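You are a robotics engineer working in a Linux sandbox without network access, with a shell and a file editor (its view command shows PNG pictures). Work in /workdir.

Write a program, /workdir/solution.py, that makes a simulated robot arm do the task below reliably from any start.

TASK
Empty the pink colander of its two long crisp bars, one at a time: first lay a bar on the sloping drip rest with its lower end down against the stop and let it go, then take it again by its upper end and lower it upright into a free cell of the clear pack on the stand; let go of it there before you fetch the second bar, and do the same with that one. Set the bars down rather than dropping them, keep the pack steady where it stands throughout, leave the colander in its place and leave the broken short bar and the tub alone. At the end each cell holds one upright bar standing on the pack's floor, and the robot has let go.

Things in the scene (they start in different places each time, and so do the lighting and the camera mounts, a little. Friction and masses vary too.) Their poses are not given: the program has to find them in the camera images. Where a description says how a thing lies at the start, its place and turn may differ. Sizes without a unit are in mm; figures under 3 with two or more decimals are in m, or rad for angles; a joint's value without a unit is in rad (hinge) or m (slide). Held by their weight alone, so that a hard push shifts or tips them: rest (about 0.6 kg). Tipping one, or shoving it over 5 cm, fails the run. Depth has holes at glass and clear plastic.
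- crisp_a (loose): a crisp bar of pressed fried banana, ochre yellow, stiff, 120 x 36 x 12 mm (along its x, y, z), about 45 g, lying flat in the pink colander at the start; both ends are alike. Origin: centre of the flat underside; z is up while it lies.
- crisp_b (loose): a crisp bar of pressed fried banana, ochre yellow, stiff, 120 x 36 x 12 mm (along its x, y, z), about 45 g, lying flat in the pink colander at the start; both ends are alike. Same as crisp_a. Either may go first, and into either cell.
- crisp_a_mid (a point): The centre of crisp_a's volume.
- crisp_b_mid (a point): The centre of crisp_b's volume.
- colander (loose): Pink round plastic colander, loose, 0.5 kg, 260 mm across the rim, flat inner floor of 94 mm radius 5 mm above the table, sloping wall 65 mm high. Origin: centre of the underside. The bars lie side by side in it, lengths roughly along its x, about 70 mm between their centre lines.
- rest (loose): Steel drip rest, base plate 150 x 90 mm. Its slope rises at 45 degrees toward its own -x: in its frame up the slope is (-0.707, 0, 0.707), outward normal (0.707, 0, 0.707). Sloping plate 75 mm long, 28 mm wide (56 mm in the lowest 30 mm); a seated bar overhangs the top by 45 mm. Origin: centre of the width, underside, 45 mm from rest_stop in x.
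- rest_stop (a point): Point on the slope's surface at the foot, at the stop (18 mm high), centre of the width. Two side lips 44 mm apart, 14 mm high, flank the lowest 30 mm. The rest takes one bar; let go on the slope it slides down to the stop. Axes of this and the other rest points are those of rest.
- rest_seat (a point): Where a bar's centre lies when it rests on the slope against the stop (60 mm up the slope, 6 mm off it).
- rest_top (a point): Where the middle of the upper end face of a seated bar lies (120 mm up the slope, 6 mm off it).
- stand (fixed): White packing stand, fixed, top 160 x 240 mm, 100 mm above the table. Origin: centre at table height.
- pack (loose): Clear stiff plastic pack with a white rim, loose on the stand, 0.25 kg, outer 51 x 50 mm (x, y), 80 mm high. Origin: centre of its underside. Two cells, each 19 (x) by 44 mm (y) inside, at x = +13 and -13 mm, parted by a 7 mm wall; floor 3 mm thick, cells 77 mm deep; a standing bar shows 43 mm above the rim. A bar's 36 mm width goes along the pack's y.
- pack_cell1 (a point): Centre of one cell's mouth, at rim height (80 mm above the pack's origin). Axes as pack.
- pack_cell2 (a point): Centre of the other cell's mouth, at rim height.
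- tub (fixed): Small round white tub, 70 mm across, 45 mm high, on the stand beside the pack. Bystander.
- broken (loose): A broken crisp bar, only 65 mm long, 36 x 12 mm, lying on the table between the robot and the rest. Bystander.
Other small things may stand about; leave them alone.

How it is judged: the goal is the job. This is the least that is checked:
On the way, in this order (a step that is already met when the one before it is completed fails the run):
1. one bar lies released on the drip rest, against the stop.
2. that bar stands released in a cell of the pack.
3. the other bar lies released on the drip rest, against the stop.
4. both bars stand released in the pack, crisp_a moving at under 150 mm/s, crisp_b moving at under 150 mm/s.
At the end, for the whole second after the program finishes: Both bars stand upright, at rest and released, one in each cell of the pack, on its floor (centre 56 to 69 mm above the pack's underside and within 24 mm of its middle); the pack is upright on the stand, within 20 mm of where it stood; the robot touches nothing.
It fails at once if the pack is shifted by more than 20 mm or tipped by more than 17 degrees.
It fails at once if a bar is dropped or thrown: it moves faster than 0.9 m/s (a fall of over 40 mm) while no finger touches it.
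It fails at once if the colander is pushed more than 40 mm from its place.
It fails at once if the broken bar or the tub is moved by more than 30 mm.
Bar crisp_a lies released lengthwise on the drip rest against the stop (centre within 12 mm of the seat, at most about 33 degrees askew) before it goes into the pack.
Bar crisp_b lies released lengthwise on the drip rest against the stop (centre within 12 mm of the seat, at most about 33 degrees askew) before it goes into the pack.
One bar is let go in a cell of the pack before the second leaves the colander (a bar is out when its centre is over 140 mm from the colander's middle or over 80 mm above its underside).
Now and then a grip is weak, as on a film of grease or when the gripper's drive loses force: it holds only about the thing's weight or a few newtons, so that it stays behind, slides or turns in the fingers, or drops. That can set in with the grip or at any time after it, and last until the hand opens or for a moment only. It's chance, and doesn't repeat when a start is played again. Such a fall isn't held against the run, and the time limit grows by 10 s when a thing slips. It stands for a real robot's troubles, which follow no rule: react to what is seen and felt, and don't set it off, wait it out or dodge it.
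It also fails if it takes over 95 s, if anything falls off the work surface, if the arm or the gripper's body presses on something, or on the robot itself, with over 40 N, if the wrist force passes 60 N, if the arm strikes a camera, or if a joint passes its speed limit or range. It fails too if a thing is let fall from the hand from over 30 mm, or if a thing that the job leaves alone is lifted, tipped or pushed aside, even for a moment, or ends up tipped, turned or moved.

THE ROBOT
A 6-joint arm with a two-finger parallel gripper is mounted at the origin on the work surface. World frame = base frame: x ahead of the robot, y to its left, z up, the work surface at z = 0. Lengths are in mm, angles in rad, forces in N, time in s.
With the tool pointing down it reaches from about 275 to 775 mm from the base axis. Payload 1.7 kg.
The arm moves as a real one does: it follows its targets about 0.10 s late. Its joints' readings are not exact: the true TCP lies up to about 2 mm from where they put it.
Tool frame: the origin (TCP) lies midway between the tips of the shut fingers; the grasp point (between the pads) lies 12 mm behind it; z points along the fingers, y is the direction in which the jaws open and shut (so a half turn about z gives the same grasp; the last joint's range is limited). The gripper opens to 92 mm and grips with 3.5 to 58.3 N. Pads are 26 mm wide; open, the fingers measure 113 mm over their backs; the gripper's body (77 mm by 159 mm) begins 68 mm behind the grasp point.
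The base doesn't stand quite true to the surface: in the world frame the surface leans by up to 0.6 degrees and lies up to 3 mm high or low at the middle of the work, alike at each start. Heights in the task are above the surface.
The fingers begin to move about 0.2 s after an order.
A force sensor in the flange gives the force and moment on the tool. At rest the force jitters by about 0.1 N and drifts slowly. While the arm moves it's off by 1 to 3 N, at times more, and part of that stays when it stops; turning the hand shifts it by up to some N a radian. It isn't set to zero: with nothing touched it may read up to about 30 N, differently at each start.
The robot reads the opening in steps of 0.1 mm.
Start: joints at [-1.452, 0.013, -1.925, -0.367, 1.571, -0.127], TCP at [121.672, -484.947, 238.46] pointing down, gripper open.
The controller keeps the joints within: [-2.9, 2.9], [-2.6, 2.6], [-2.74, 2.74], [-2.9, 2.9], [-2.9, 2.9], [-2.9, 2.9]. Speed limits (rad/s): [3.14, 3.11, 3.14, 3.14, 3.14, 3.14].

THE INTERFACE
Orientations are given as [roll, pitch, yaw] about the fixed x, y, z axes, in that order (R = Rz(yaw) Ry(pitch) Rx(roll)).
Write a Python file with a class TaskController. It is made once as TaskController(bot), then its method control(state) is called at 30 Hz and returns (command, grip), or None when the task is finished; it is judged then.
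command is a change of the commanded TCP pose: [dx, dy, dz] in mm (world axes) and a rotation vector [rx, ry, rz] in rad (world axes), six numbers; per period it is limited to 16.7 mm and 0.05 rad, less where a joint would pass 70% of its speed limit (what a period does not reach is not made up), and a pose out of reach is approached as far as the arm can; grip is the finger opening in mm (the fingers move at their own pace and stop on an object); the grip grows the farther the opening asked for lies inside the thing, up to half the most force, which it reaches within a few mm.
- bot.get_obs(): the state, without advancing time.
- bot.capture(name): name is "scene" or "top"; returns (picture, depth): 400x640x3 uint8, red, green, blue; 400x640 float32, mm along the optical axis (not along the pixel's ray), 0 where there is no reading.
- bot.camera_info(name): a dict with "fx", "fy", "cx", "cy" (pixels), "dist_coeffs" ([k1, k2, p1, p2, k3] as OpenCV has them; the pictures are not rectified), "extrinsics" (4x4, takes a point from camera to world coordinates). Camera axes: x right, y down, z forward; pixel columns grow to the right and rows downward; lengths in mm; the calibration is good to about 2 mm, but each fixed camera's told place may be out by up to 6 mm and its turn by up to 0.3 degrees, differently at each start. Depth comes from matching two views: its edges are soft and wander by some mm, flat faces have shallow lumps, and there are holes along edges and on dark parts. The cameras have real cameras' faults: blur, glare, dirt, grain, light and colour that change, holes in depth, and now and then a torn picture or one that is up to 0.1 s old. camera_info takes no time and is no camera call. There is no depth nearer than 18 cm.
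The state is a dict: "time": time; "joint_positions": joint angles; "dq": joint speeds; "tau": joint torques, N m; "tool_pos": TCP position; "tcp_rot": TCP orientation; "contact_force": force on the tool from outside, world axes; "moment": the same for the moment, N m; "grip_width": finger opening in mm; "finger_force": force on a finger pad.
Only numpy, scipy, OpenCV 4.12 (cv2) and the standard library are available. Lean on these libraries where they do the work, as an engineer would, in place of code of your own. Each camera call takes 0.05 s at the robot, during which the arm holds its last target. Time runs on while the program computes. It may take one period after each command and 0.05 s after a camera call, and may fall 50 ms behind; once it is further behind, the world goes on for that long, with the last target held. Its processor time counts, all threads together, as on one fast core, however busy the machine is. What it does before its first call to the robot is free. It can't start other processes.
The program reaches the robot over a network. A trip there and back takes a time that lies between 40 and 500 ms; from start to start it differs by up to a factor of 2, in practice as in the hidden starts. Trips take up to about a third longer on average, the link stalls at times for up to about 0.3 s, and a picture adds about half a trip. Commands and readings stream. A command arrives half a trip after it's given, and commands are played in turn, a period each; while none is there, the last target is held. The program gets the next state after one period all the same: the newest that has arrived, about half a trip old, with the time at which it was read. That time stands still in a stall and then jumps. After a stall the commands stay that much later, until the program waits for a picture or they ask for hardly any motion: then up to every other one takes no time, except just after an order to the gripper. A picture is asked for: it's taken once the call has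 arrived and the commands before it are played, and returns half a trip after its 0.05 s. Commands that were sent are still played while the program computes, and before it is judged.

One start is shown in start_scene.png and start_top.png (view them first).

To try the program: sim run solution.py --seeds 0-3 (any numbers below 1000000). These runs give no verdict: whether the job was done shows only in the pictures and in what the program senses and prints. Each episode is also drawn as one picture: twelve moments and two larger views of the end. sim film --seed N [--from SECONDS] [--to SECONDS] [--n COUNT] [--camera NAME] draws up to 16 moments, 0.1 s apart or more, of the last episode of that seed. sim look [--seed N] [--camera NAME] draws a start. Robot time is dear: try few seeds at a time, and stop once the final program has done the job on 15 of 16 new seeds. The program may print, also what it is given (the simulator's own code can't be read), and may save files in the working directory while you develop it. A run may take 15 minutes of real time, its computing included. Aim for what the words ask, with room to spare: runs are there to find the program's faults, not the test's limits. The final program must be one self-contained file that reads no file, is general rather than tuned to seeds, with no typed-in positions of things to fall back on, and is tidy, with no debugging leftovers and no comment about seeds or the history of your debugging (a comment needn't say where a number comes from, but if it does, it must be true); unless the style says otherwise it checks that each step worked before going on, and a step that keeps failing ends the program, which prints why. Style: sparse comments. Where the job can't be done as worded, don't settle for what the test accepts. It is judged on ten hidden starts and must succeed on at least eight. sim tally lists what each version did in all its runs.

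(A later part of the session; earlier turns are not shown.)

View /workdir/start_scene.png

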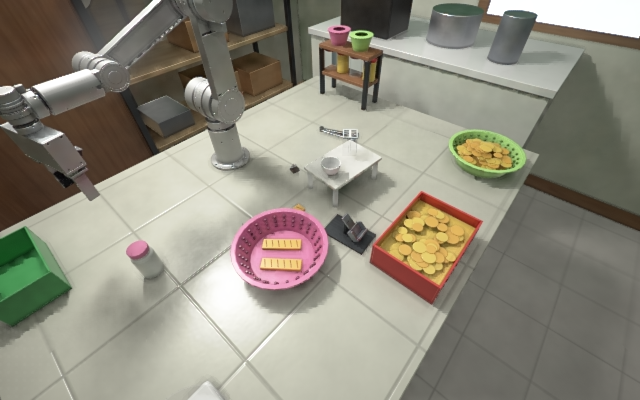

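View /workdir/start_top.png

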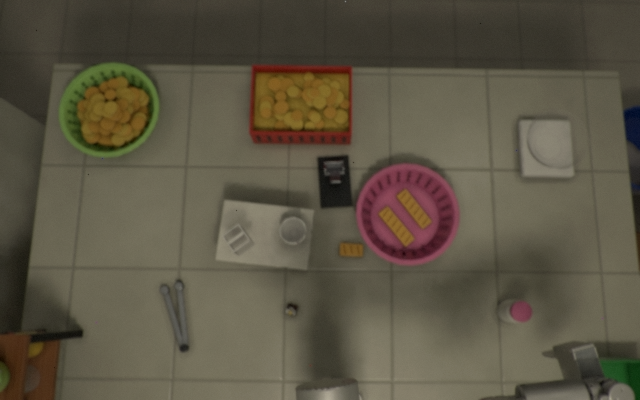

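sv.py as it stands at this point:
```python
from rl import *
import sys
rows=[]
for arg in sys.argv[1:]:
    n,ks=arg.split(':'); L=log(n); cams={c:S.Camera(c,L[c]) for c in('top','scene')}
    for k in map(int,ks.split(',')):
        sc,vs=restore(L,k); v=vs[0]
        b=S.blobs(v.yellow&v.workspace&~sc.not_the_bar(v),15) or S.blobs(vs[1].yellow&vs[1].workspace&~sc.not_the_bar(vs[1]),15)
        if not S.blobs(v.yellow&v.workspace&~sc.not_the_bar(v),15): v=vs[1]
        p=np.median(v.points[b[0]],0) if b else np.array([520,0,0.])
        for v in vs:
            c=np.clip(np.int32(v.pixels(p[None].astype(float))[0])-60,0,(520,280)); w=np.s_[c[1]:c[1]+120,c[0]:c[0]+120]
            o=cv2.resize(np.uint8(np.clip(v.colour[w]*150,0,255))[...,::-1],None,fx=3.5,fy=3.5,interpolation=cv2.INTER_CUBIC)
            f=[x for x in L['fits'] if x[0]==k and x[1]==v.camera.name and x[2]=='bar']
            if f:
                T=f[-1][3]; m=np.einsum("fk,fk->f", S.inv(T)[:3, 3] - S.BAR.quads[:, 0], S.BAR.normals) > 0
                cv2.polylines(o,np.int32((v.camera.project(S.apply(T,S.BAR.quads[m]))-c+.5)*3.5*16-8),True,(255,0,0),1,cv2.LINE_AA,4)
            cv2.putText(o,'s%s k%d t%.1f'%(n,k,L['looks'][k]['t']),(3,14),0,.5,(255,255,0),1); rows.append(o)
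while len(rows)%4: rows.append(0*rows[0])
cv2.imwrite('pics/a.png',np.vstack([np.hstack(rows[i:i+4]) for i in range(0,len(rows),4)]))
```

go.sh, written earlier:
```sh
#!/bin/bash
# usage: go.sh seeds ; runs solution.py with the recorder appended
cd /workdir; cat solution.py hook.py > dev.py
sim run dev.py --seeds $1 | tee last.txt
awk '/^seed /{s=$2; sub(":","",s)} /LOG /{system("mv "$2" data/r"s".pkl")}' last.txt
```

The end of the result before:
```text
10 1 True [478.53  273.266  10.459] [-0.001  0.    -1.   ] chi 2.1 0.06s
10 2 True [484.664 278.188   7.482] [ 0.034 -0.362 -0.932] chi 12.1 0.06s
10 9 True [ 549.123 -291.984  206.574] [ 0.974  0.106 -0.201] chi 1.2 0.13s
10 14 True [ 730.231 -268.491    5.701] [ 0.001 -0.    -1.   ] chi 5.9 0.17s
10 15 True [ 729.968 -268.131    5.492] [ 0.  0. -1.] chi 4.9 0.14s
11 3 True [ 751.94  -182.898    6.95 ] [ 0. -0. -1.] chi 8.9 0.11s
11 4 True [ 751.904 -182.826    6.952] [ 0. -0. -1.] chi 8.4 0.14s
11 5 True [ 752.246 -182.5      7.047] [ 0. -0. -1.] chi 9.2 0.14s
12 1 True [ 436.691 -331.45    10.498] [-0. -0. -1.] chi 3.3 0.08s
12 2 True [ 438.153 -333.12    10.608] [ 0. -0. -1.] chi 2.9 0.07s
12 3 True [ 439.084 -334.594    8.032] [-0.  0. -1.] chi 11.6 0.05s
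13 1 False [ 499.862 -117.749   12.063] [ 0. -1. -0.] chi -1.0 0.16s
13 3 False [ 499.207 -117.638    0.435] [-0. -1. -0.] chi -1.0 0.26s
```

```bash
cd /workdir; ./go.sh 11-14 88 drop.py
```

```text
seed 11: ran (89.39 s, 2.48 s of it while the program computed)
  peaks (forces smoothed over 0.04 s; joint_speed as a share of its limit): {'wrist_N': 11.86, 'joint_speed': 0.67}
  printed:
    DROP at 10.6 [521.959   4.481 177.689]
    Setback at 11.3 s: the bar is gone from the fingers
    DROP at 30.2 [ 455.609 -193.145  317.115]
    Setback at 30.9 s: the bar is gone from the fingers
    DROP at 38.9 [ 434.468 -158.979  199.469]
    Setback at 39.7 s: the bar is gone from the fingers
    DROP at 61.3 [ 347.653 -308.406  315.072]
    Setback at 62.5 s: the bar is gone from the fingers
    DROP at 71.8 [535.852  36.098 180.611]
    Setback at 72.5 s: the bar is gone from the fingers
    LOG data/run_215465_249022
seed 12: ran (11.94 s, 0.97 s of it while the program computed)
  peaks (forces smoothed over 0.04 s; joint_speed as a share of its limit): {'wrist_N': 14.58, 'joint_speed': 0.4}
  printed:
    DROP at 8.3 [ 418.302 -362.446  108.66 ]
    Setback at 9.0 s: the bar is gone from the fingers
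    Stopped at 10.2 s: the bar lies on its edge, where it can't be taken across its width
    LOG data/run_215412_261693
seed 13: ran (74.78 s, 3.62 s of it while the program computed)
  peaks (forces smoothed over 0.04 s; joint_speed as a share of its limit): {'wrist_N': 20.66, 'joint_speed': 0.66}
  printed:
    DROP at 10.7 [586.201 -74.501 158.101]
    Setback at 11.5 s: the bar is gone from the fingers
    Setback at 15.8 s: the fingers met something above the bar
    DROP at 39.6 [561.171 -64.843 142.553]
    Setback at 40.4 s: the bar is gone from the fingers
    DROP at 47.8 [ 782.199 -112.87   138.946]
    Setback at 48.5 s: the bar is gone from the fingers
    DROP at 68.2 [557.482 -63.667 203.742]
    Setback at 68.9 s: the bar is gone from the fingers
    Stopped at 72.0 s: the bar lies on its edge, where it can't be taken across its width
    LOG data/run_215456_276357
seed 14: ran (51.73 s, 2.12 s of it while the program computed)
  peaks (forces smoothed over 0.04 s; joint_speed as a share of its limit): {'wrist_N': 13.01, 'joint_speed': 0.65}
  printed:
    DROP at 9.7 [ 532.648 -249.391  178.948]
    Setback at 10.5 s: the bar is gone from the fingers
    Setback at 28.5 s: the bar is gone from the fingers
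    DROP at 36.7 [497.616 128.173 318.63 ]
    Setback at 37.5 s: the bar is gone from the fingers
    DROP at 48.0 [270.382 368.339 171.737]
    Setback at 48.7 s: the bar is gone from the fingers
    Stopped at 49.8 s: the bar lies on its edge, where it can't be taken across its width
    LOG data/run_215444_273248
seed 11 drawn, picture: /workdir/pics/film_32_11.png
seed 12 drawn, picture: /workdir/pics/film_32_12.png
seed 13 drawn, picture: /workdir/pics/film_32_13.png
seed 14 drawn, picture: /workdir/pics/film_32_14.png
4 run
```

```bash
cd /workdir; for s in 11 12 13 14; do echo "#### $s"; python3 show.py $s e | awk '/== /{st=$3; if(st=="search"||p) printf "%s %s | ",$1,$3; p=(st=="search")} /look/{if(st=="search")printf "k%s ",$3}'; echo; done; ks(){ python3 show.py $1 e | awk '/== /{st=$3} /look/{if(st=="search")k=$3} /== (pick|take)/{if(k)printf "%s,",k;k=""} END{printf "%s",k}' | sed 's/,$//'; }; python3 sv.py 12:$(ks 12) 13:$(ks 13) 14:$(ks 14)
```

View /workdir/pics/a.png

```text
#### 11
11.28 search | k1 12.61 pick | 30.91 search | k6 32.26 pick | 39.68 search | k7 41.21 pick | 62.46 search | k13 63.94 pick | 72.47 search | k14 73.81 pick | 
#### 12
9.03 search | k1 10.42 pick | 
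#### 13
11.47 search | k2 13.10 pick | 15.84 search | k3 k4 21.05 pick | 40.38 search | k9 42.17 pick | 48.54 search | k10 50.19 pick | 68.92 search | k15 k16 72.90 pick | 
#### 14
10.49 search | k1 12.12 pick | 28.49 search | k5 30.19 take | 37.47 search | k8 k9 41.17 pick | 48.67 search | k10 50.15 pick |
```

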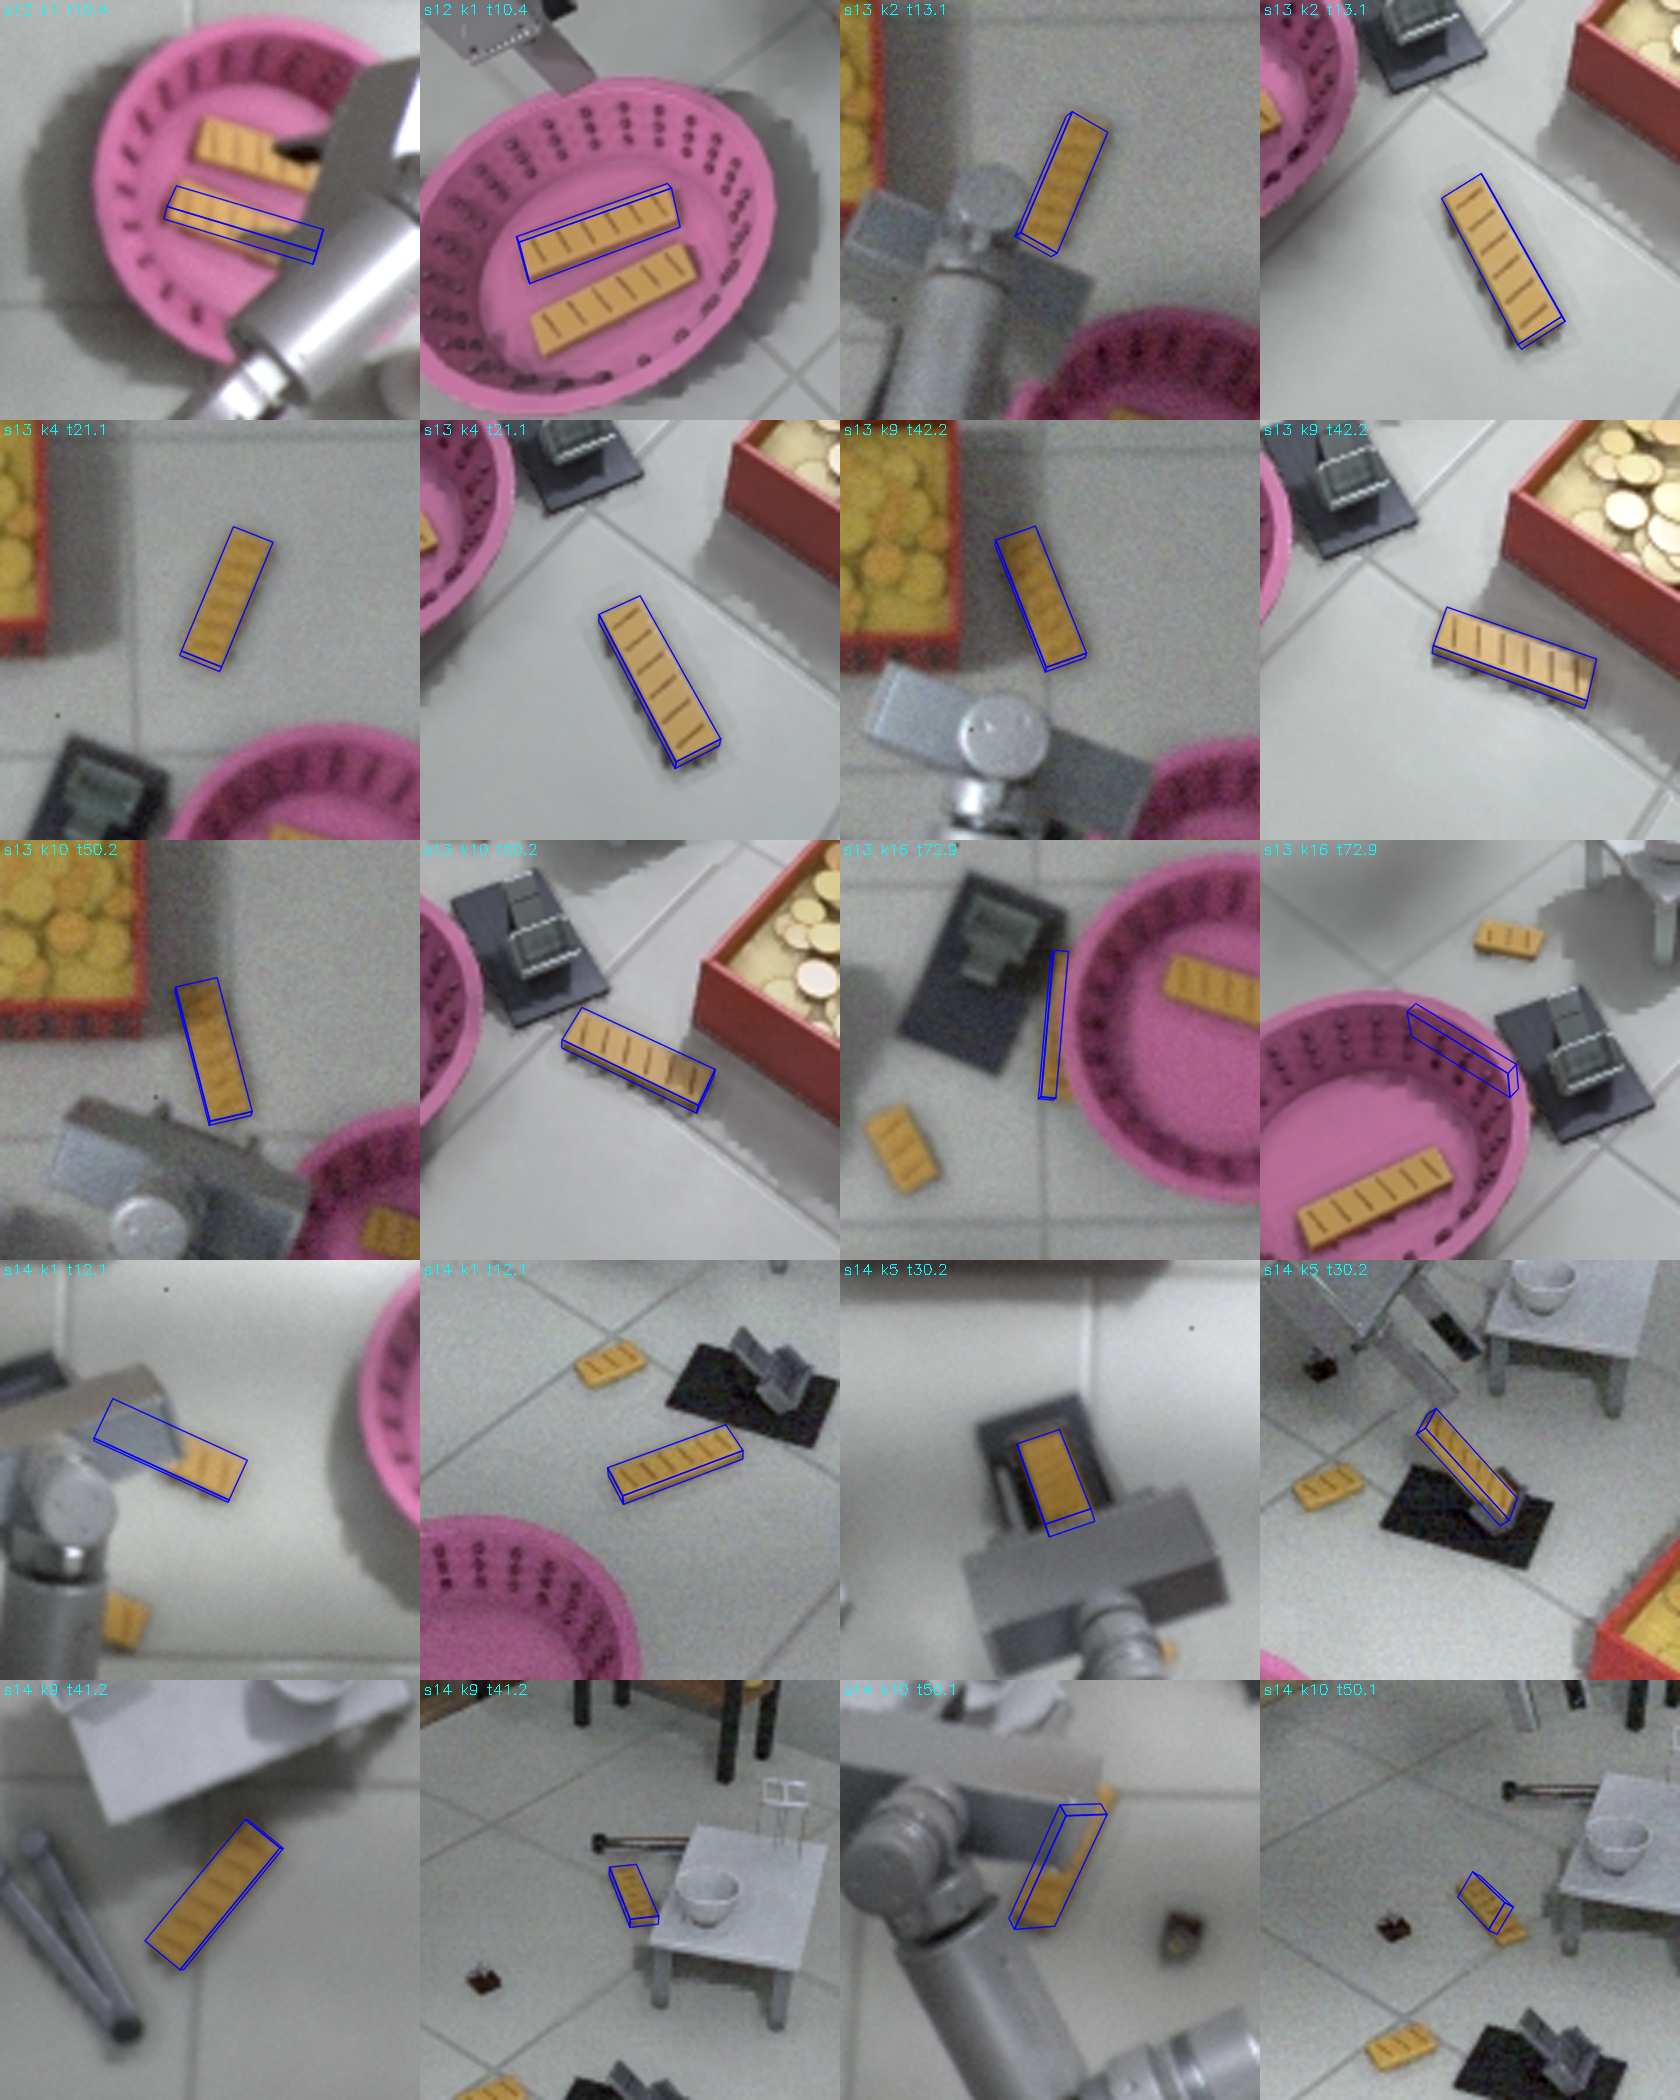

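```bash
cd /workdir; for a in "12 10.42" "13 13.10" "13 1[67]\.[0-9]*" "14 50.15" "14 38\.[0-9]*"; do set -- $a; echo "# $a"; python3 show.py $1 e | grep -E "^$2 " | cut -c1-110 | head -24; done
```

```text
# 12 10.42
10.42 look 1
10.42   fit bar top match 0.19 seen 0.57 d [ 3.929  4.121 -2.872 -0.039 -0.178  0.076]
10.42   fit bar scene match 0.00 seen 0.67 d [-1.02   1.12   7.217 -0.062  0.03  -0.011]
10.42   fit bar top match 0.69 seen 0.45 d [16.383 -2.193 -3.995  0.127 -0.068 -0.086]
10.42   fit bar scene match 0.77 seen 1.00 d [ 12.917 -11.701   6.043  -0.044  -0.072  -0.181]
10.42   chi 8.4 bar [14.496 -8.636 -1.381  0.008 -0.086 -0.173] arm [-0.    -0.     0.022] pack [472.84  392.8
10.42 == pick
# 13 13.10
13.10 look 2
13.10   fit bar top None
13.10   fit bar scene match 0.01 seen 0.56 d [ 0.519  0.878  8.008 -0.049  0.009  0.012]
13.10   fit bar top match 0.89 seen 0.85 d [-33.965   1.374  -3.441   0.016  -0.119  -0.067]
13.10   fit bar scene match 0.95 seen 1.00 d [-35.077   2.48   -0.041   0.014  -0.24   -0.103]
13.10   chi 14.9 bar [-34.363   1.54   -1.322   0.005  -0.208  -0.095] arm [-0.017  0.234  0.375] pack [553.71
13.10 == pick
13.10 glide [766.82, -192.92, 16.6, -0.41, 0.32, -0.21] 3
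# 13 1[67]\.[0-9]*
17.23 look 3
17.23   fit bar top match 0.05 seen 0.69 d [-4.467  4.566 14.688 -0.005  0.     0.134]
17.23   fit bar scene match 0.11 seen 0.57 d [ 3.079 -6.108  7.285 -0.036  0.023  0.014]
17.23   fit bar top match 0.97 seen 0.21 d [-33.98   -3.538  -1.728   0.      0.001   0.055]
17.23   fit bar scene match 0.59 seen 0.77 d [-18.434  -2.15    6.334  -0.006   0.002   0.02 ]
17.23   fit bar top match 0.96 seen 0.24 d [-33.638  -3.893  -3.359   0.004  -0.11    0.155]
17.23   fit bar scene match 0.67 seen 0.80 d [-18.711   1.216   1.053  -0.038   0.232  -0.137]
17.23   fit bar top match 0.97 seen 0.21 d [-35.246  -3.468  -0.02   -0.     -0.037   0.055]
17.23   fit bar scene match 0.60 seen 0.76 d [-16.275  -1.962   5.929  -0.027   0.113   0.016]
17.23   fit bar top match 0.54 seen 0.30 d [-39.949  -6.495  -7.213   0.01    0.047  -0.012]
17.23   fit bar scene match 0.21 seen 0.82 d [-14.257  -1.905  -5.09    0.033   0.001  -0.097]
17.23   fit bar top match 0.97 seen 0.17 d [29.504 -1.5   -1.407 -0.    -0.001 -0.02 ]
17.23   fit bar scene match 0.88 seen 0.82 d [27.469 -3.354  2.501  0.007 -0.002 -0.067]
17.23   fit bar top match 0.97 seen 0.17 d [27.849 -1.391 -2.43  -0.003 -0.089 -0.021]
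17.23   fit bar scene match 0.89 seen 0.82 d [27.031 -3.442  1.736  0.037 -0.04  -0.079]
17.23   fit bar top match 0.56 seen 0.21 d [34.001 -5.889 12.842 -0.011 -0.031  0.012]
17.23   fit bar scene match 0.31 seen 0.88 d [26.671 -8.092  0.943 -0.181 -0.019  0.016]
17.23 glide [377.12, 184.87, 285.0, 0.46, -0.0, 0.0] 2
# 14 50.15
50.15 look 10
50.15   fit bar top match 0.05 seen 0.59 d [ 2.466 -0.794  4.571 -0.012 -0.203  0.028]
50.15   fit bar scene match 0.03 seen 0.62 d [ 2.781 -0.519  4.2   -0.069  0.036 -0.041]
50.15   fit bar top match 0.78 seen 0.35 d [-11.88   -2.625   3.499   0.016   0.186   0.019]
50.15   fit bar scene match 0.54 seen 1.00 d [  5.779 -10.248  10.31    0.011   0.372   0.273]
50.15   chi 20.8 bar [ -4.314 -13.411  13.185   0.01    0.364   0.209] arm [-1.316  0.089  0.683] pack [434.84
50.15 == pick
# 14 38\.[0-9]*
```

```bash
cd /workdir && wc -l solution.py && sed -n 1,620p solution.py
```

```bash
cd /workdir && sed -n 620,1250p solution.py
```

```bash
cd /workdir && cat t8.py go.sh hook.py drop.py sv.py ed.py rl.py; ls data
```

```text
1193 solution.py
"""Move two crisp bars from the colander, by way of the drip rest, into the pack.

Box models are fitted to both cameras' pictures. The fits feed one Gaussian estimate of the
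things' poses, the cameras' errors and the bar's pose in the hand. Each set-down ends on contact.
After a setback the bar is looked for again and the job goes on from where it is found.
"""
import itertools
from collections import deque

import cv2
import numpy as np
from scipy.ndimage import median_filter
from scipy.optimize import least_squares
from scipy.spatial.transform import Rotation
from scipy.special import ndtr

cv2.setNumThreads(1)


class Failure(Exception):
    """The job can't go on."""


class Setback(Exception):
    """A step didn't work and may be tried again."""


# ---------------------------------------------------------------- geometry

def pose(shift=(0, 0, 0), turn=(0, 0, 0)):
    T = np.eye(4)
    T[:3, :3] = cv2.Rodrigues(np.array(turn, float))[0]
    T[:3, 3] = shift
    return T


def from_axes(x, y, origin):
    T = pose(origin)
    T[:3, :3] = np.column_stack([x, y, np.cross(x, y)])
    return T


def inv(T):
    out = np.eye(4)
    out[:3, :3] = T[:3, :3].T
    out[:3, 3] = -T[:3, 3] @ T[:3, :3]
    return out


def apply(T, points):
    return np.asarray(points) @ T[:3, :3].T + T[:3, 3]


def twist(T):
    return np.concatenate([T[:3, 3], Rotation.from_matrix(T[:3, :3]).as_rotvec()])


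def at_height(T, z):
    return pose((0, 0, z - T[2, 3])) @ T


def wrap(angle):
    return (angle + np.pi) % (2 * np.pi) - np.pi


def corners(lo, hi):
    return np.array(list(itertools.product(*zip(lo, hi))), float)


def grow(mask, radius):
    disc = cv2.getStructuringElement(cv2.MORPH_ELLIPSE, (2 * radius + 1, 2 * radius + 1))
    return cv2.dilate(mask.astype(np.uint8), disc) > 0


def shrink(mask, radius):
    return ~grow(~mask, radius)


def blobs(mask, least):
    count, labels, stats, _ = cv2.connectedComponentsWithStats(mask.astype(np.uint8))
    area = stats[:, cv2.CC_STAT_AREA]
    return [labels == k for k in sorted(range(1, count), key=lambda k: -area[k]) if area[k] >= least]


class Shape:
    """A set of boxes, all of one shade or with a shade for each way that a face can look."""

    FACES = [[0, 1, 3, 2], [4, 6, 7, 5], [0, 4, 5, 1], [2, 3, 7, 6], [0, 2, 6, 4], [1, 5, 7, 3]]
    NORMALS = np.array([[-1, 0, 0], [1, 0, 0], [0, -1, 0], [0, 1, 0], [0, 0, -1], [0, 0, 1]], float)

    def __init__(self, *boxes, one_shade=False):
        self.quads = np.concatenate([corners(*box)[self.FACES] for box in boxes])
        self.normals = np.tile(self.NORMALS, (len(boxes), 1))
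        self.shades = np.tile([0] * 6 if one_shade else range(6), len(boxes))


# A bar's frame: origin at its centre, x toward its lower end, z into what it lies on.
BAR_HALF = np.array([60.0, 18.0, 6.0])
BAR_WIDTH = 2 * BAR_HALF[1]
BAR_BOX = corners(-BAR_HALF, BAR_HALF)
BAR = Shape((-BAR_HALF, BAR_HALF), one_shade=True)
OTHER_END = pose(turn=(0, 0, np.pi))
OTHER_FACE = pose(turn=(np.pi, 0, 0))
COLANDER_FLOOR, COLANDER_RADIUS = 5.0, 130.0

# The rest's frame lies under the centre of its base plate; SLOPE lies at the stop.
PLATE = Shape(((-75, -45, 0), (75, 45, 8)))
SLOPE = from_axes((np.sqrt(0.5), 0, -np.sqrt(0.5)), (0, -1, 0), (31.5, 0, 24))
SEAT = SLOPE @ pose((-60, 0, -6))
CRADLE = [apply(SLOPE, corners((-75, -14, 0), (0, 14, 5))),
          apply(SLOPE, corners((-30, -28, -18), (5, 28, 5))),
          corners((-15, -14, 8), (36, 14, 30))]

# The pack's frame lies at the centre of its rim.
STAND_HEIGHT, RIM_HEIGHT, CELL_DEPTH, CELL_X = 100.0, 180.0, 77.0, 13.0
RIM = Shape(((-25.8, -25.3, -4), (-22.5, 25.3, 0)), ((22.5, -25.3, -4), (25.8, 25.3, 0)),
            ((-22.5, -25.3, -4), (22.5, -22, 0)), ((-22.5, 22, -4), (22.5, 25.3, 0)),
            ((-3.5, -22, -4), (3.5, 22, 0)))
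RIM_BOX = corners((-25.5, -25, -5), (25.5, 25, 0))
PACK = Shape(((-25.5, -25, STAND_HEIGHT - RIM_HEIGHT), (25.5, 25, 0)), one_shade=True)

# The hand, in the tool's frame: the room it needs, and the parts that hide things from the cameras.
HAND_ROOM = ((-38.5, -79.5, -185), (38.5, 79.5, -80))
CASING, BRACKET = ((-23, -80, -183), (23, 80, -85)), ((-56, -30, -140), (-23, 30, -95))
PAD_CENTRE, PAD_HALF_WIDTH = np.array([0, 0, -12.0]), 13.0


def finger_boxes(opening):
    half = opening / 2
    return [((-13, -half - 10.5, -80), (13, -half, 0)), ((-13, half, -80), (13, half + 10.5, 0))]


def standing(cell):
    """Pose in the pack's frame of a bar that stands in cell +1 or -1."""
    return from_axes((0, 0, -1), (0, 1, 0), (cell * CELL_X, 0, BAR_HALF[0] - CELL_DEPTH))


# ---------------------------------------------------------------- vision

BLUR = {"top": 0.9, "scene": 0.55}  # pixels
COLOUR_BLUR = 0.9  # on top of that, in colour differences
GATE = 25.0


class Camera:
    def __init__(self, name, info):
        self.name = name
        self.matrix = np.array([[info["fx"], 0, info["cx"]], [0, info["fy"], info["cy"]], [0, 0, 1]])
        self.distortion = np.array(info["dist_coeffs"], float)
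        self.told = np.array(info["extrinsics"], float)
        grid = np.dstack(np.meshgrid(np.arange(640.0), np.arange(400.0)))
        flat = cv2.undistortPoints(grid.reshape(-1, 1, 2), self.matrix, self.distortion)
        self.rays = np.dstack([flat.reshape(400, 640, 2), np.ones((400, 640))]).astype(np.float32)

    def project(self, points):
        zero = np.zeros(3)
        pixels = cv2.projectPoints(points.reshape(-1, 3), zero, zero, self.matrix, self.distortion)[0]
        return pixels.reshape(points.shape[:-1] + (2,))


class Belief:
    """Gaussian estimate of all that is uncertain, in named blocks."""

    PRIORS = {"top": [4] * 3 + [0.0025] * 3, "scene": [4] * 3 + [0.0025] * 3,
              "table": [2.2, 0.005, 0.005], "arm": [0.7] * 3,
              "rest": [1] * 3, "pack": [1] * 3, "bar": [1] * 6}
    MIDDLE = np.array([500.0, 0, 0])

    def __init__(self):
        ends = np.cumsum([len(sigma) for sigma in self.PRIORS.values()])
        self.at = {name: slice(end - len(sigma), end)
                   for (name, sigma), end in zip(self.PRIORS.items(), ends)}
        self.mean = np.zeros(ends[-1])
        self.cov = np.diag(np.concatenate(list(self.PRIORS.values())) ** 2)

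    def block(self, name, x=None):
        return (self.mean if x is None else x)[self.at[name]]

    def loosen(self, name, sigma):
        self.cov[self.at[name], self.at[name]] += np.diag(np.square(sigma))

    def reset(self, name, mean, sigma):
        self.mean[self.at[name]] = mean
        self.cov[self.at[name], :] = self.cov[:, self.at[name]] = 0
        self.loosen(name, sigma)

    def update(self, residual, gate=np.inf):
        """Fuse whitened residuals, unless their chi-square passes the gate."""
        root = np.linalg.cholesky(self.cov)
        fit = least_squares(lambda z: np.concatenate([z, residual(self.mean + root @ z)]),
                            np.zeros(len(self.mean)), ftol=1e-2, max_nfev=8, x_scale=100.0)
        self.chi_square = 2 * fit.cost
        if self.chi_square < gate:
            self.mean = self.mean + root @ fit.x
            self.cov = root @ np.linalg.inv(fit.jac.T @ fit.jac) @ root.T
        return self.chi_square < gate

    def offset(self, name, x=None):
        value = self.block(name, x)
        return pose(value[:3], value[3:])

    def camera(self, camera, x=None):
        return camera.told @ self.offset(camera.name, x)

    def arm(self, x=None):
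        return pose(self.block("arm", x))

    def table(self, x=None):
        height, roll, pitch = self.block("table", x)
        return pose(self.MIDDLE + (0, 0, height), (roll, pitch, 0)) @ pose(-self.MIDDLE)

    def rest(self, x=None):
        px, py, yaw = self.block("rest", x)
        return self.table(x) @ pose((px, py, 0), (0, 0, yaw))

    def pack(self, x=None):
        px, py, yaw = self.block("pack", x)
        return self.table(x) @ pose((px, py, RIM_HEIGHT), (0, 0, yaw))


class Sighting:
    """A shape's pose in one camera's frame, how well it matched and how much of it showed."""

    def __init__(self, view, T, cov, match, seen):
        self.camera, self.tool, self.T, self.match, self.seen = view.camera, view.tool, T, match, seen
        ray = T[:3, 3] @ T[:3, :3] / np.linalg.norm(T[:3, 3])
        along = np.outer(ray, ray)
        cov[:3, :3] += 0.35 ** 2 * np.eye(3) + 4.0 ** 2 * along
        cov[3:, 3:] += 0.006 ** 2 * along + 0.02 ** 2 * (np.eye(3) - along)
        self.whiten = np.linalg.inv(np.linalg.cholesky(cov))

    def residual(self, belief, x, world):
        return self.whiten @ twist(inv(belief.camera(self.camera, x) @ self.T) @ world)


class Patch:
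    """The pixels around a shape, set against a blurred, flat-shaded drawing of it.

    Both are high-passed, so that shadows don't pull the edges.
    """

    def __init__(self, view, shape, T, channel, hidden, scale):
        self.camera, self.scale = view.camera, scale
        self.blur = np.float32(np.hypot(BLUR[self.camera.name], COLOUR_BLUR if channel == "ochre" else 0))
        clearance = np.einsum("fk,fk->f", inv(T)[:3, 3] - shape.quads[:, 0], shape.normals)
        facing = clearance > 0.04 * T[2, 3]
        self.quads, self.normals, shades = shape.quads[facing], shape.normals[facing], shape.shades[facing]
        self.members = np.float32(np.unique(shades)[:, None] == shades)
        points = apply(T, self.quads).reshape(-1, 3)
        drawn = self.camera.project(points)
        margin = int(min(scale, 4) + 2)
        lo = np.clip(drawn.min(axis=0).astype(int) - margin, 0, (636, 396))
        hi = np.clip(drawn.max(axis=0).astype(int) + margin + 2, lo + 4, (640, 400))
        self.window = window = np.s_[lo[1]:hi[1], lo[0]:hi[0]]
        area = np.zeros((hi - lo)[::-1], np.uint8)
        cv2.fillConvexPoly(area, cv2.convexHull(np.int32(np.round(drawn - lo))), 1)
        in_front = view.valid[window] & (view.depth[window] < points[:, 2].min() - 45)
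        self.used = grow(area, margin) & ~hidden[window] & ~grow(in_front, 2)
        self.seen = np.count_nonzero(self.used & (area > 0)) / max(np.count_nonzero(area), 1)
        if self.seen:
            self.uv = np.float32(np.argwhere(self.used)[:, ::-1] + lo)
            self.weight = cv2.GaussianBlur(np.float32(self.used), (0, 0), scale)[self.used]
            self.target = self.high_pass(view.channels[channel][window][self.used])
            self.target /= self.target.std() + 1e-6

    def high_pass(self, values):
        canvas = np.zeros(self.used.shape, np.float32)
        canvas[self.used] = values
        return values - cv2.GaussianBlur(canvas, (0, 0), self.scale)[self.used] / self.weight

    def coverage(self, T):
        points = np.float32(self.camera.project(apply(T, self.quads)))
        edges = np.roll(points, -1, axis=1) - points
        inward = edges[..., ::-1] * np.float32([1, -1]) / np.linalg.norm(edges, axis=2, keepdims=True)
        inside = ndtr((inward @ self.uv.T - (inward * points).sum(axis=2, keepdims=True)) / self.blur)
        return np.maximum(inside[:, :2] + inside[:, 2:] - 1, 0).prod(axis=1)

    def mismatch(self, T):
        basis = np.column_stack([self.high_pass(layer) for layer in self.members @ self.coverage(T)]).astype(float)
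        shades = np.linalg.solve(basis.T @ basis + 0.05 * np.eye(basis.shape[1]), basis.T @ self.target)
        return basis @ shades - self.target

    def main_face(self, view, T):
        """The depth points well inside the largest face, with a corner of that face and its normal."""
        cover = self.coverage(T)
        face = np.argmax(cover.sum(axis=1))
        core = np.zeros_like(self.used)
        core[self.used] = cover[face] > 0.8
        return view.local[self.window][shrink(core, 2) & view.valid[self.window]], self.quads[face, 0], self.normals[face]


class View:
    """One camera's picture of a still scene, balanced so that the table is grey."""

    def __init__(self, camera, frames, belief, tool, opening):
        self.camera, self.belief, self.tool, self.opening = camera, belief, tool, opening
        colour = np.mean([frame[0] for frame in frames], axis=0, dtype=np.float32)
        depths = np.array([frame[1] for frame in frames])
        readings = np.count_nonzero(depths, axis=0)
        self.valid = 2 * readings > len(frames)
        self.depth = np.float32(self.valid * depths.sum(axis=0) / np.maximum(readings, 1))
        self.local = camera.rays * self.depth[..., None]
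        self.locate()
        self.colour = colour / np.median(colour[self.ground(14)][::7], axis=0)
        self.grey = self.colour @ np.float32([0.3, 0.59, 0.11])
        ochre = self.colour @ np.float32([0.46, 0.54, -1])  # nil for both grey and pink
        self.channels = {"grey": self.grey, "ochre": ochre, "holes": np.float32(~self.valid)}
        red, green, _ = cv2.split(cv2.GaussianBlur(self.colour, (0, 0), 0.8))
        amount = cv2.GaussianBlur(ochre, (0, 0), 0.8)
        tint = cv2.resize(np.clip(median_filter(amount[4::8, 4::8], 11), 0, 0.15), (640, 400))
        self.yellow = (amount > 0.1 + tint) & (red > green) & (red - green < 1.5 * amount)

    def locate(self):
        """Put the depth points into the table's frame, by the present estimate."""
        self.points = cv2.transform(self.local, (inv(self.belief.table()) @ self.belief.camera(self.camera))[:3])
        x, y, self.height = cv2.split(self.points)
        self.workspace = (x > 150) & (x * x + y * y < 800 ** 2) & self.valid

    def ground(self, tolerance):
        return self.workspace & (np.abs(self.height) < tolerance)

    def pixels(self, points):
        return self.camera.project(apply(inv(self.belief.camera(self.camera)), points))

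    def outline(self, solids):
        mask = np.zeros(self.depth.shape, np.uint8)
        for solid in solids:
            cv2.fillConvexPoly(mask, cv2.convexHull(np.int32(16 * self.pixels(solid))), 1, shift=4)
        return mask > 0

    def hand_outline(self, near):
        """Where the fingers show, and the hand's body if it is in front of a point."""
        tool = self.belief.arm() @ self.tool
        parts = [apply(tool, corners(*box)) for box in finger_boxes(self.opening)]
        body = [apply(tool, corners(*box)) for box in (CASING, BRACKET)]
        eye = self.belief.camera(self.camera)[:3, 3]
        if np.linalg.norm(body[0].mean(axis=0) - eye) < np.linalg.norm(near - eye):
            parts += body
        return grow(self.outline(parts), 2)

    def sample(self, image, points):
        return cv2.remap(np.float32(image), np.float32(self.pixels(points)), None, cv2.INTER_LINEAR)

    def rectify(self, image, centre, half, step):
        """Resample onto a level grid whose columns step along the table's x and rows along its y."""
        x, y = np.meshgrid(*[np.arange(-half, half + step / 2, step)] * 2)
        return self.sample(image, apply(self.belief.table(), np.dstack([x, y, 0 * x]) + centre))

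    def fit(self, shape, guess, sigma, channel, hidden, scales):
        """Refine a shape's pose from coarse scale to fine; None if too little of it shows."""
        start = inv(self.belief.camera(self.camera)) @ guess
        step, sigma = np.zeros(6), np.asarray(sigma, float)

        def placed(step):
            return start @ pose(step[:3], step[3:])

        def residual(step):
            T = placed(step)
            terms = [np.arcsinh(2 * patch.mismatch(T)) / 3]
            if shape is BAR:
                off_face = (apply(inv(T), surface) - corner) @ normal
                terms.append(np.arcsinh(off_face / 4) * 1.5 / np.sqrt(len(off_face) + 10))
            return np.concatenate(terms + [step / sigma])

        def jacobian(step):
            base = residual(step)
            return np.column_stack([(residual(step + nudge) - base) / nudge.sum()
                                    for nudge in np.diag([0.1] * 3 + [0.002] * 3)])

        for scale in scales:
            patch = Patch(self, shape, placed(step), channel, hidden, scale)
            if patch.seen < 0.12:
                return None
            surface, corner, normal = patch.main_face(self, placed(step))
            result = least_squares(residual, step, jacobian, x_scale=[3] * 3 + [0.06] * 3, ftol=2e-3, max_nfev=10)
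            step = result.x
        information = result.jac[:-6].T @ result.jac[:-6] + np.diag([1e-4] * 3 + [1] * 3)
        cov = np.linalg.inv(information)
        if shape is BAR:
            cov[3, 3] += 0.15 ** 2  # shading biases the roll of so narrow an outline
        return Sighting(self, placed(step), cov, 1 - np.mean(patch.mismatch(placed(step)) ** 2), patch.seen)


def match_turned(layers, step):
    """Best score and (x, y, yaw) about the grid's centre for a list of (image, template) pairs."""
    size = len(layers[0][1])
    best = (-np.inf, None)
    for yaw in np.arange(-180, 180, 5.0):
        turn = cv2.getRotationMatrix2D(((size - 1) / 2, (size - 1) / 2), -yaw, 1)
        score = sum(cv2.matchTemplate(image, cv2.warpAffine(template, turn, (size, size)), cv2.TM_CCORR)
                    for image, template in layers)
        _, peak, _, where = cv2.minMaxLoc(score)
        if peak > best[0]:
            best = (peak, np.append((np.array(where) - (len(score) - 1) / 2) * step, np.radians(yaw)))
    return best


def contrast(inside, outside):
    return np.float32(inside / inside.sum() - outside / outside.sum())


class Scene:
    """Finds the things in the views and keeps the belief up to date."""

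    LOOSE = [8, 8, 8, 0.15, 0.15, 0.15]
    FLAT = [8, 8, 0.4, 0.006, 0.006, 0.15]
    SEATED = [2.5, 3, 1.2, 0.01, 0.01, 0.05]
    GRIPPED = [6, 0.3, 6, 0.01, 0.1, 0.008]

    def __init__(self):
        self.belief = Belief()
        self.colander = None
        self.clutter = {}  # per camera: yellow that isn't one of the two bars
        self.obstacles = None  # points in the table's frame
        self.waiting = []  # poses in the table's frame of bars whose turn hasn't come
        self.filled = []
        self.anchor = np.eye(4)  # about where the bar is, in the table's frame or, if held, the tool's

    def rest(self, x=None, tool=None):
        return self.belief.rest(x)

    def pack(self, x=None, tool=None):
        return self.belief.pack(x)

    def lying(self, x=None, tool=None):
        return self.belief.table(x) @ self.anchor @ self.belief.offset("bar", x)

    def in_hand(self, x=None):
        return self.anchor @ self.belief.offset("bar", x)

    def held(self, x, tool):
        return self.belief.arm(x) @ tool @ self.in_hand(x)

    def expect(self, anchor, sigma):
        self.anchor = anchor
        self.belief.reset("bar", 0, sigma)

    def expect_lying(self, world, sigma):
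        self.expect(inv(self.belief.table()) @ world, sigma)

    def tool_for(self, bar):
        """The tool pose, as the arm reads it, that puts the held bar at a pose."""
        return inv(self.belief.arm()) @ bar @ inv(self.in_hand())

    def other_bars(self):
        poses = [self.belief.table() @ T for T in self.waiting]
        poses += [self.belief.pack() @ standing(cell) for cell in self.filled]
        return [apply(T, BAR_BOX) for T in poses]

    def fuse(self, sightings, world, gate=GATE):
        """Fuse sightings of a thing whose pose is world(x, tool)."""
        return bool(sightings) and self.belief.update(
            lambda x: np.concatenate([s.residual(self.belief, x, world(x, s.tool)) for s in sightings]), gate)

    def survey(self, views):
        for view in views:
            self.level(view)
        for find in (self.find_colander, self.find_rest, self.find_bars, self.find_pack, self.find_obstacles):
            for view in views:
                view.locate()
            find(views)

    def level(self, view):
        belief = self.belief
        flat = shrink(view.ground(18), 4)
        points, local = view.points[flat][::11], view.local[flat][::11]
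        design = np.column_stack([points[:, :2], np.ones(len(points))])
        keep = np.ones(len(points), bool)
        for _ in range(5):
            error = points[:, 2] - design @ np.linalg.lstsq(design[keep], points[keep, 2], rcond=None)[0]
            keep = np.abs(error) < 2.5 * error[keep].std()
        local = local[keep]
        scale = 0.4 * np.sqrt(len(local))
        belief.update(lambda x: apply(inv(belief.table(x)) @ belief.camera(view.camera, x), local)[:, 2] / scale)

    def find_colander(self, views):
        top = views[0]
        red, green, blue = cv2.split(top.colour)
        for blob in blobs((red > 1.4 * green) & (blue > 1.08 * green) & top.workspace, 1500):
            rim = top.points[blob & (top.height > 45) & (top.height < 80)][:, :2].astype(float)
            if len(rim) > 200:
                fit = least_squares(lambda c: np.linalg.norm(rim - c, axis=1) - (COLANDER_RADIUS - 10),
                                    rim.mean(axis=0), loss="soft_l1", f_scale=5)
                if np.median(np.abs(fit.fun)) < 10:
                    self.colander = fit.x
                    return
        raise Setback("the colander is not in view")

    def find_rest(self, views):
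        belief, top, step = self.belief, views[0], 5.0
        dark = np.clip(1 - np.maximum(top.grey, top.colour[..., 0]), 0, 1)
        raised = (top.height > 18) & (top.height < 85) & (dark > 0.2) & top.workspace
        centre = belief.MIDDLE + (0, 0, 8)
        x, y = np.meshgrid(*[np.arange(-100, 101, step)] * 2)
        plate, border = (abs(x) < 75) & (abs(y) < 45), (abs(x) < 90) & (abs(y) < 60)
        cradle = (x > 0) & (x < 50) & (abs(y) < 22)
        score, found = match_turned([
            (top.rectify(dark * ((top.height < 18) | ~top.valid), centre, 450, step),
             contrast(plate & ~grow(cradle, 2), border & ~plate)),
            (top.rectify(raised, centre, 450, step), 0.5 * contrast(cradle, plate & ~cradle))], step)
        belief.reset("rest", found + belief.MIDDLE, [10, 10, 0.1])
        if score < 0.3 or not self.track_rest(views):
            raise Setback("the drip rest is not in view")

    def track_rest(self, views):
        belief, found = self.belief, False
        for view in views:
            hidden = view.outline([apply(belief.rest(), part) for part in CRADLE])
            hidden |= view.valid & (view.height > 25) | view.yellow
            sighting = view.fit(PLATE, belief.rest(), [8, 8, 1, 0.01, 0.01, 0.1], "grey", grow(hidden, 2), (8, 2))
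            if sighting and sighting.match > 0.5:
                found |= self.fuse([sighting], self.rest)
        return found

    def find_bars(self, views):
        top = views[0]
        self.waiting = []
        for view in views:
            inside = view.valid & (np.linalg.norm(view.points[..., :2] - self.colander, axis=2) < COLANDER_RADIUS)
            others = view.yellow & (view.height > 6) & ~grow(inside & view.yellow, 3)
            self.clutter[view.camera.name] = grow(shrink(others, 1), 4)
        guesses = []
        floor = np.linalg.norm(top.points[..., :2] - self.colander, axis=2) < COLANDER_RADIUS - 20
        for blob in blobs(top.yellow & (floor | ~top.valid) & ~self.clutter["top"], 250)[:2]:
            points = top.points[blob & top.valid]
            centre, size, angle = cv2.minAreaRect(points[:, :2].copy())
            yaw = np.radians(angle if size[0] > size[1] else angle + 90)
            guesses.append(pose((*centre, COLANDER_FLOOR + BAR_HALF[2]), (0, 0, yaw)) @ OTHER_FACE)
        for guess in guesses:
            self.expect(guess, self.FLAT)
            if self.track_bar(views, self.lying, self.FLAT):
                self.waiting.append(self.anchor @ self.belief.offset("bar"))
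        if len(self.waiting) != 2:
            raise Setback("two bars can't be made out in the colander")

    def find_pack(self, views):
        top, step = views[0], 1.5
        stands = blobs(shrink(top.workspace & (np.abs(top.height - STAND_HEIGHT) < 8), 2), 1500)
        if not stands:
            raise Setback("the stand is not in view")
        rim = grow(stands[0], 22) & top.workspace & (np.abs(top.height - RIM_HEIGHT) < 22) & grow(~top.valid, 2)
        if np.count_nonzero(rim) < 8:
            raise Setback("no pack is seen on the stand")
        centre = np.append(np.median(top.points[rim][:, :2], axis=0), RIM_HEIGHT)
        x, y = np.meshgrid(*[np.arange(-42, 43, step)] * 2)
        cells = (abs(abs(x) - CELL_X) < 9.5) & (abs(y) < 22)
        walls = (abs(x) < 25.6) & (abs(y) < 25.6) & ~cells
        evidence = 0
        for view in views:
            ridges = view.rectify(view.grey - cv2.GaussianBlur(view.grey, (0, 0), 2.5), centre, 69, step)
            solid = view.rectify(view.valid & (np.abs(view.height - RIM_HEIGHT) < 25), centre, 69, step)
            evidence += np.tanh(ridges / (2 * ridges.std())) + solid
        _, found = match_turned([(evidence, contrast(walls, (abs(x) < 31) & (abs(y) < 31) & ~walls))], step)
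        self.belief.reset("pack", found + centre * (1, 1, 0), [5, 5, 0.1])
        if not self.track_rim(views):
            raise Setback("the pack's rim can't be made out")
        self.fuse(self.sight_walls(views), self.pack)

    def track_rim(self, views):
        found = False
        for view in views:
            hidden = grow(view.yellow, 2)
            sighting = view.fit(RIM, self.belief.pack(), [4, 4, 1, 0.01, 0.01, 0.1], "grey", hidden, (2.5, 1.5))
            if sighting and sighting.match > 0.4 and sighting.seen > 0.7:
                found |= self.fuse([sighting], self.pack)
        return found

    def sight_walls(self, views):
        """Fit the hole that the clear walls leave in the stand's depth; shadows don't disturb it."""
        sightings = []
        for view in views:
            hidden = grow(view.outline([apply(self.belief.pack(), RIM_BOX)]), 2)
            hidden |= grow(view.valid & (np.abs(view.height - STAND_HEIGHT) > 20), 3)
            sighting = view.fit(PACK, self.belief.pack(), [6, 6, 0.5, 0.005, 0.005, 0.1], "holes", hidden, (6, 2.5))
            if sighting and sighting.match > 0.45:
                sightings.append(sighting)
        return sightings

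    def track_pack(self, views):
        """Measure the pack again: first as if it had hardly moved, then as if it had been knocked."""
        sightings = self.sight_walls(views)
        if sightings:
            self.belief.loosen("pack", [0.7, 0.7, 0.015])
            if not self.fuse(sightings, self.pack, gate=8):
                self.belief.loosen("pack", [6, 6, 0.15])
                self.fuse(sightings, self.pack)
                self.fuse(self.sight_walls(views), self.pack)

    def find_obstacles(self, views):
        clouds = []
        for view in views:
            bars = grow(view.outline(self.other_bars()), 3)
            clouds.append(view.points[view.workspace & (view.height > 14) & (view.height < 260) & ~bars])
        self.obstacles = np.concatenate(clouds)

    def not_the_bar(self, view, solids=()):
        return self.clutter[view.camera.name] | grow(view.outline(self.other_bars() + list(solids)), 2)

    def track_bar(self, views, world, sigma, solids=(), least_seen=0.3):
        """Fit the bar near where it is believed to be; True if the pictures bear that out."""
        sightings = []
        for view in views:
            guess = world(None, view.tool)
            hidden = self.not_the_bar(view, solids) | view.hand_outline(guess[:3, 3])
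            search = np.maximum(sigma, [6, 6, 6, 0.02, 0.02, 0.02])
            sighting = view.fit(BAR, guess, search, "ochre", hidden, (10, 3))
            if sighting and sighting.match > 0.42:
                drawn = view.outline([apply(self.belief.camera(view.camera) @ sighting.T, BAR_BOX)]) & ~hidden
                if np.count_nonzero(drawn & view.yellow) > 0.5 * sighting.seen * np.count_nonzero(drawn):
                    sightings.append(sighting)
        return sum(s.seen for s in sightings) > least_seen and self.fuse(sightings, world)

    def track_held(self, views):
        """Measure the bar's pose in the hand, searching for it if it has slid or turned."""
        self.belief.loosen("arm", [0.4] * 3)
        self.belief.loosen("bar", [0.3, 0, 0.3, 0, 0.005, 0])
        if self.track_bar(views, self.held, self.GRIPPED):
            return True
        last = self.in_hand()
        grid = np.array(list(itertools.product(np.linspace(-64, 64, 17), (-12, 0, 12), (-4, 4))))
```

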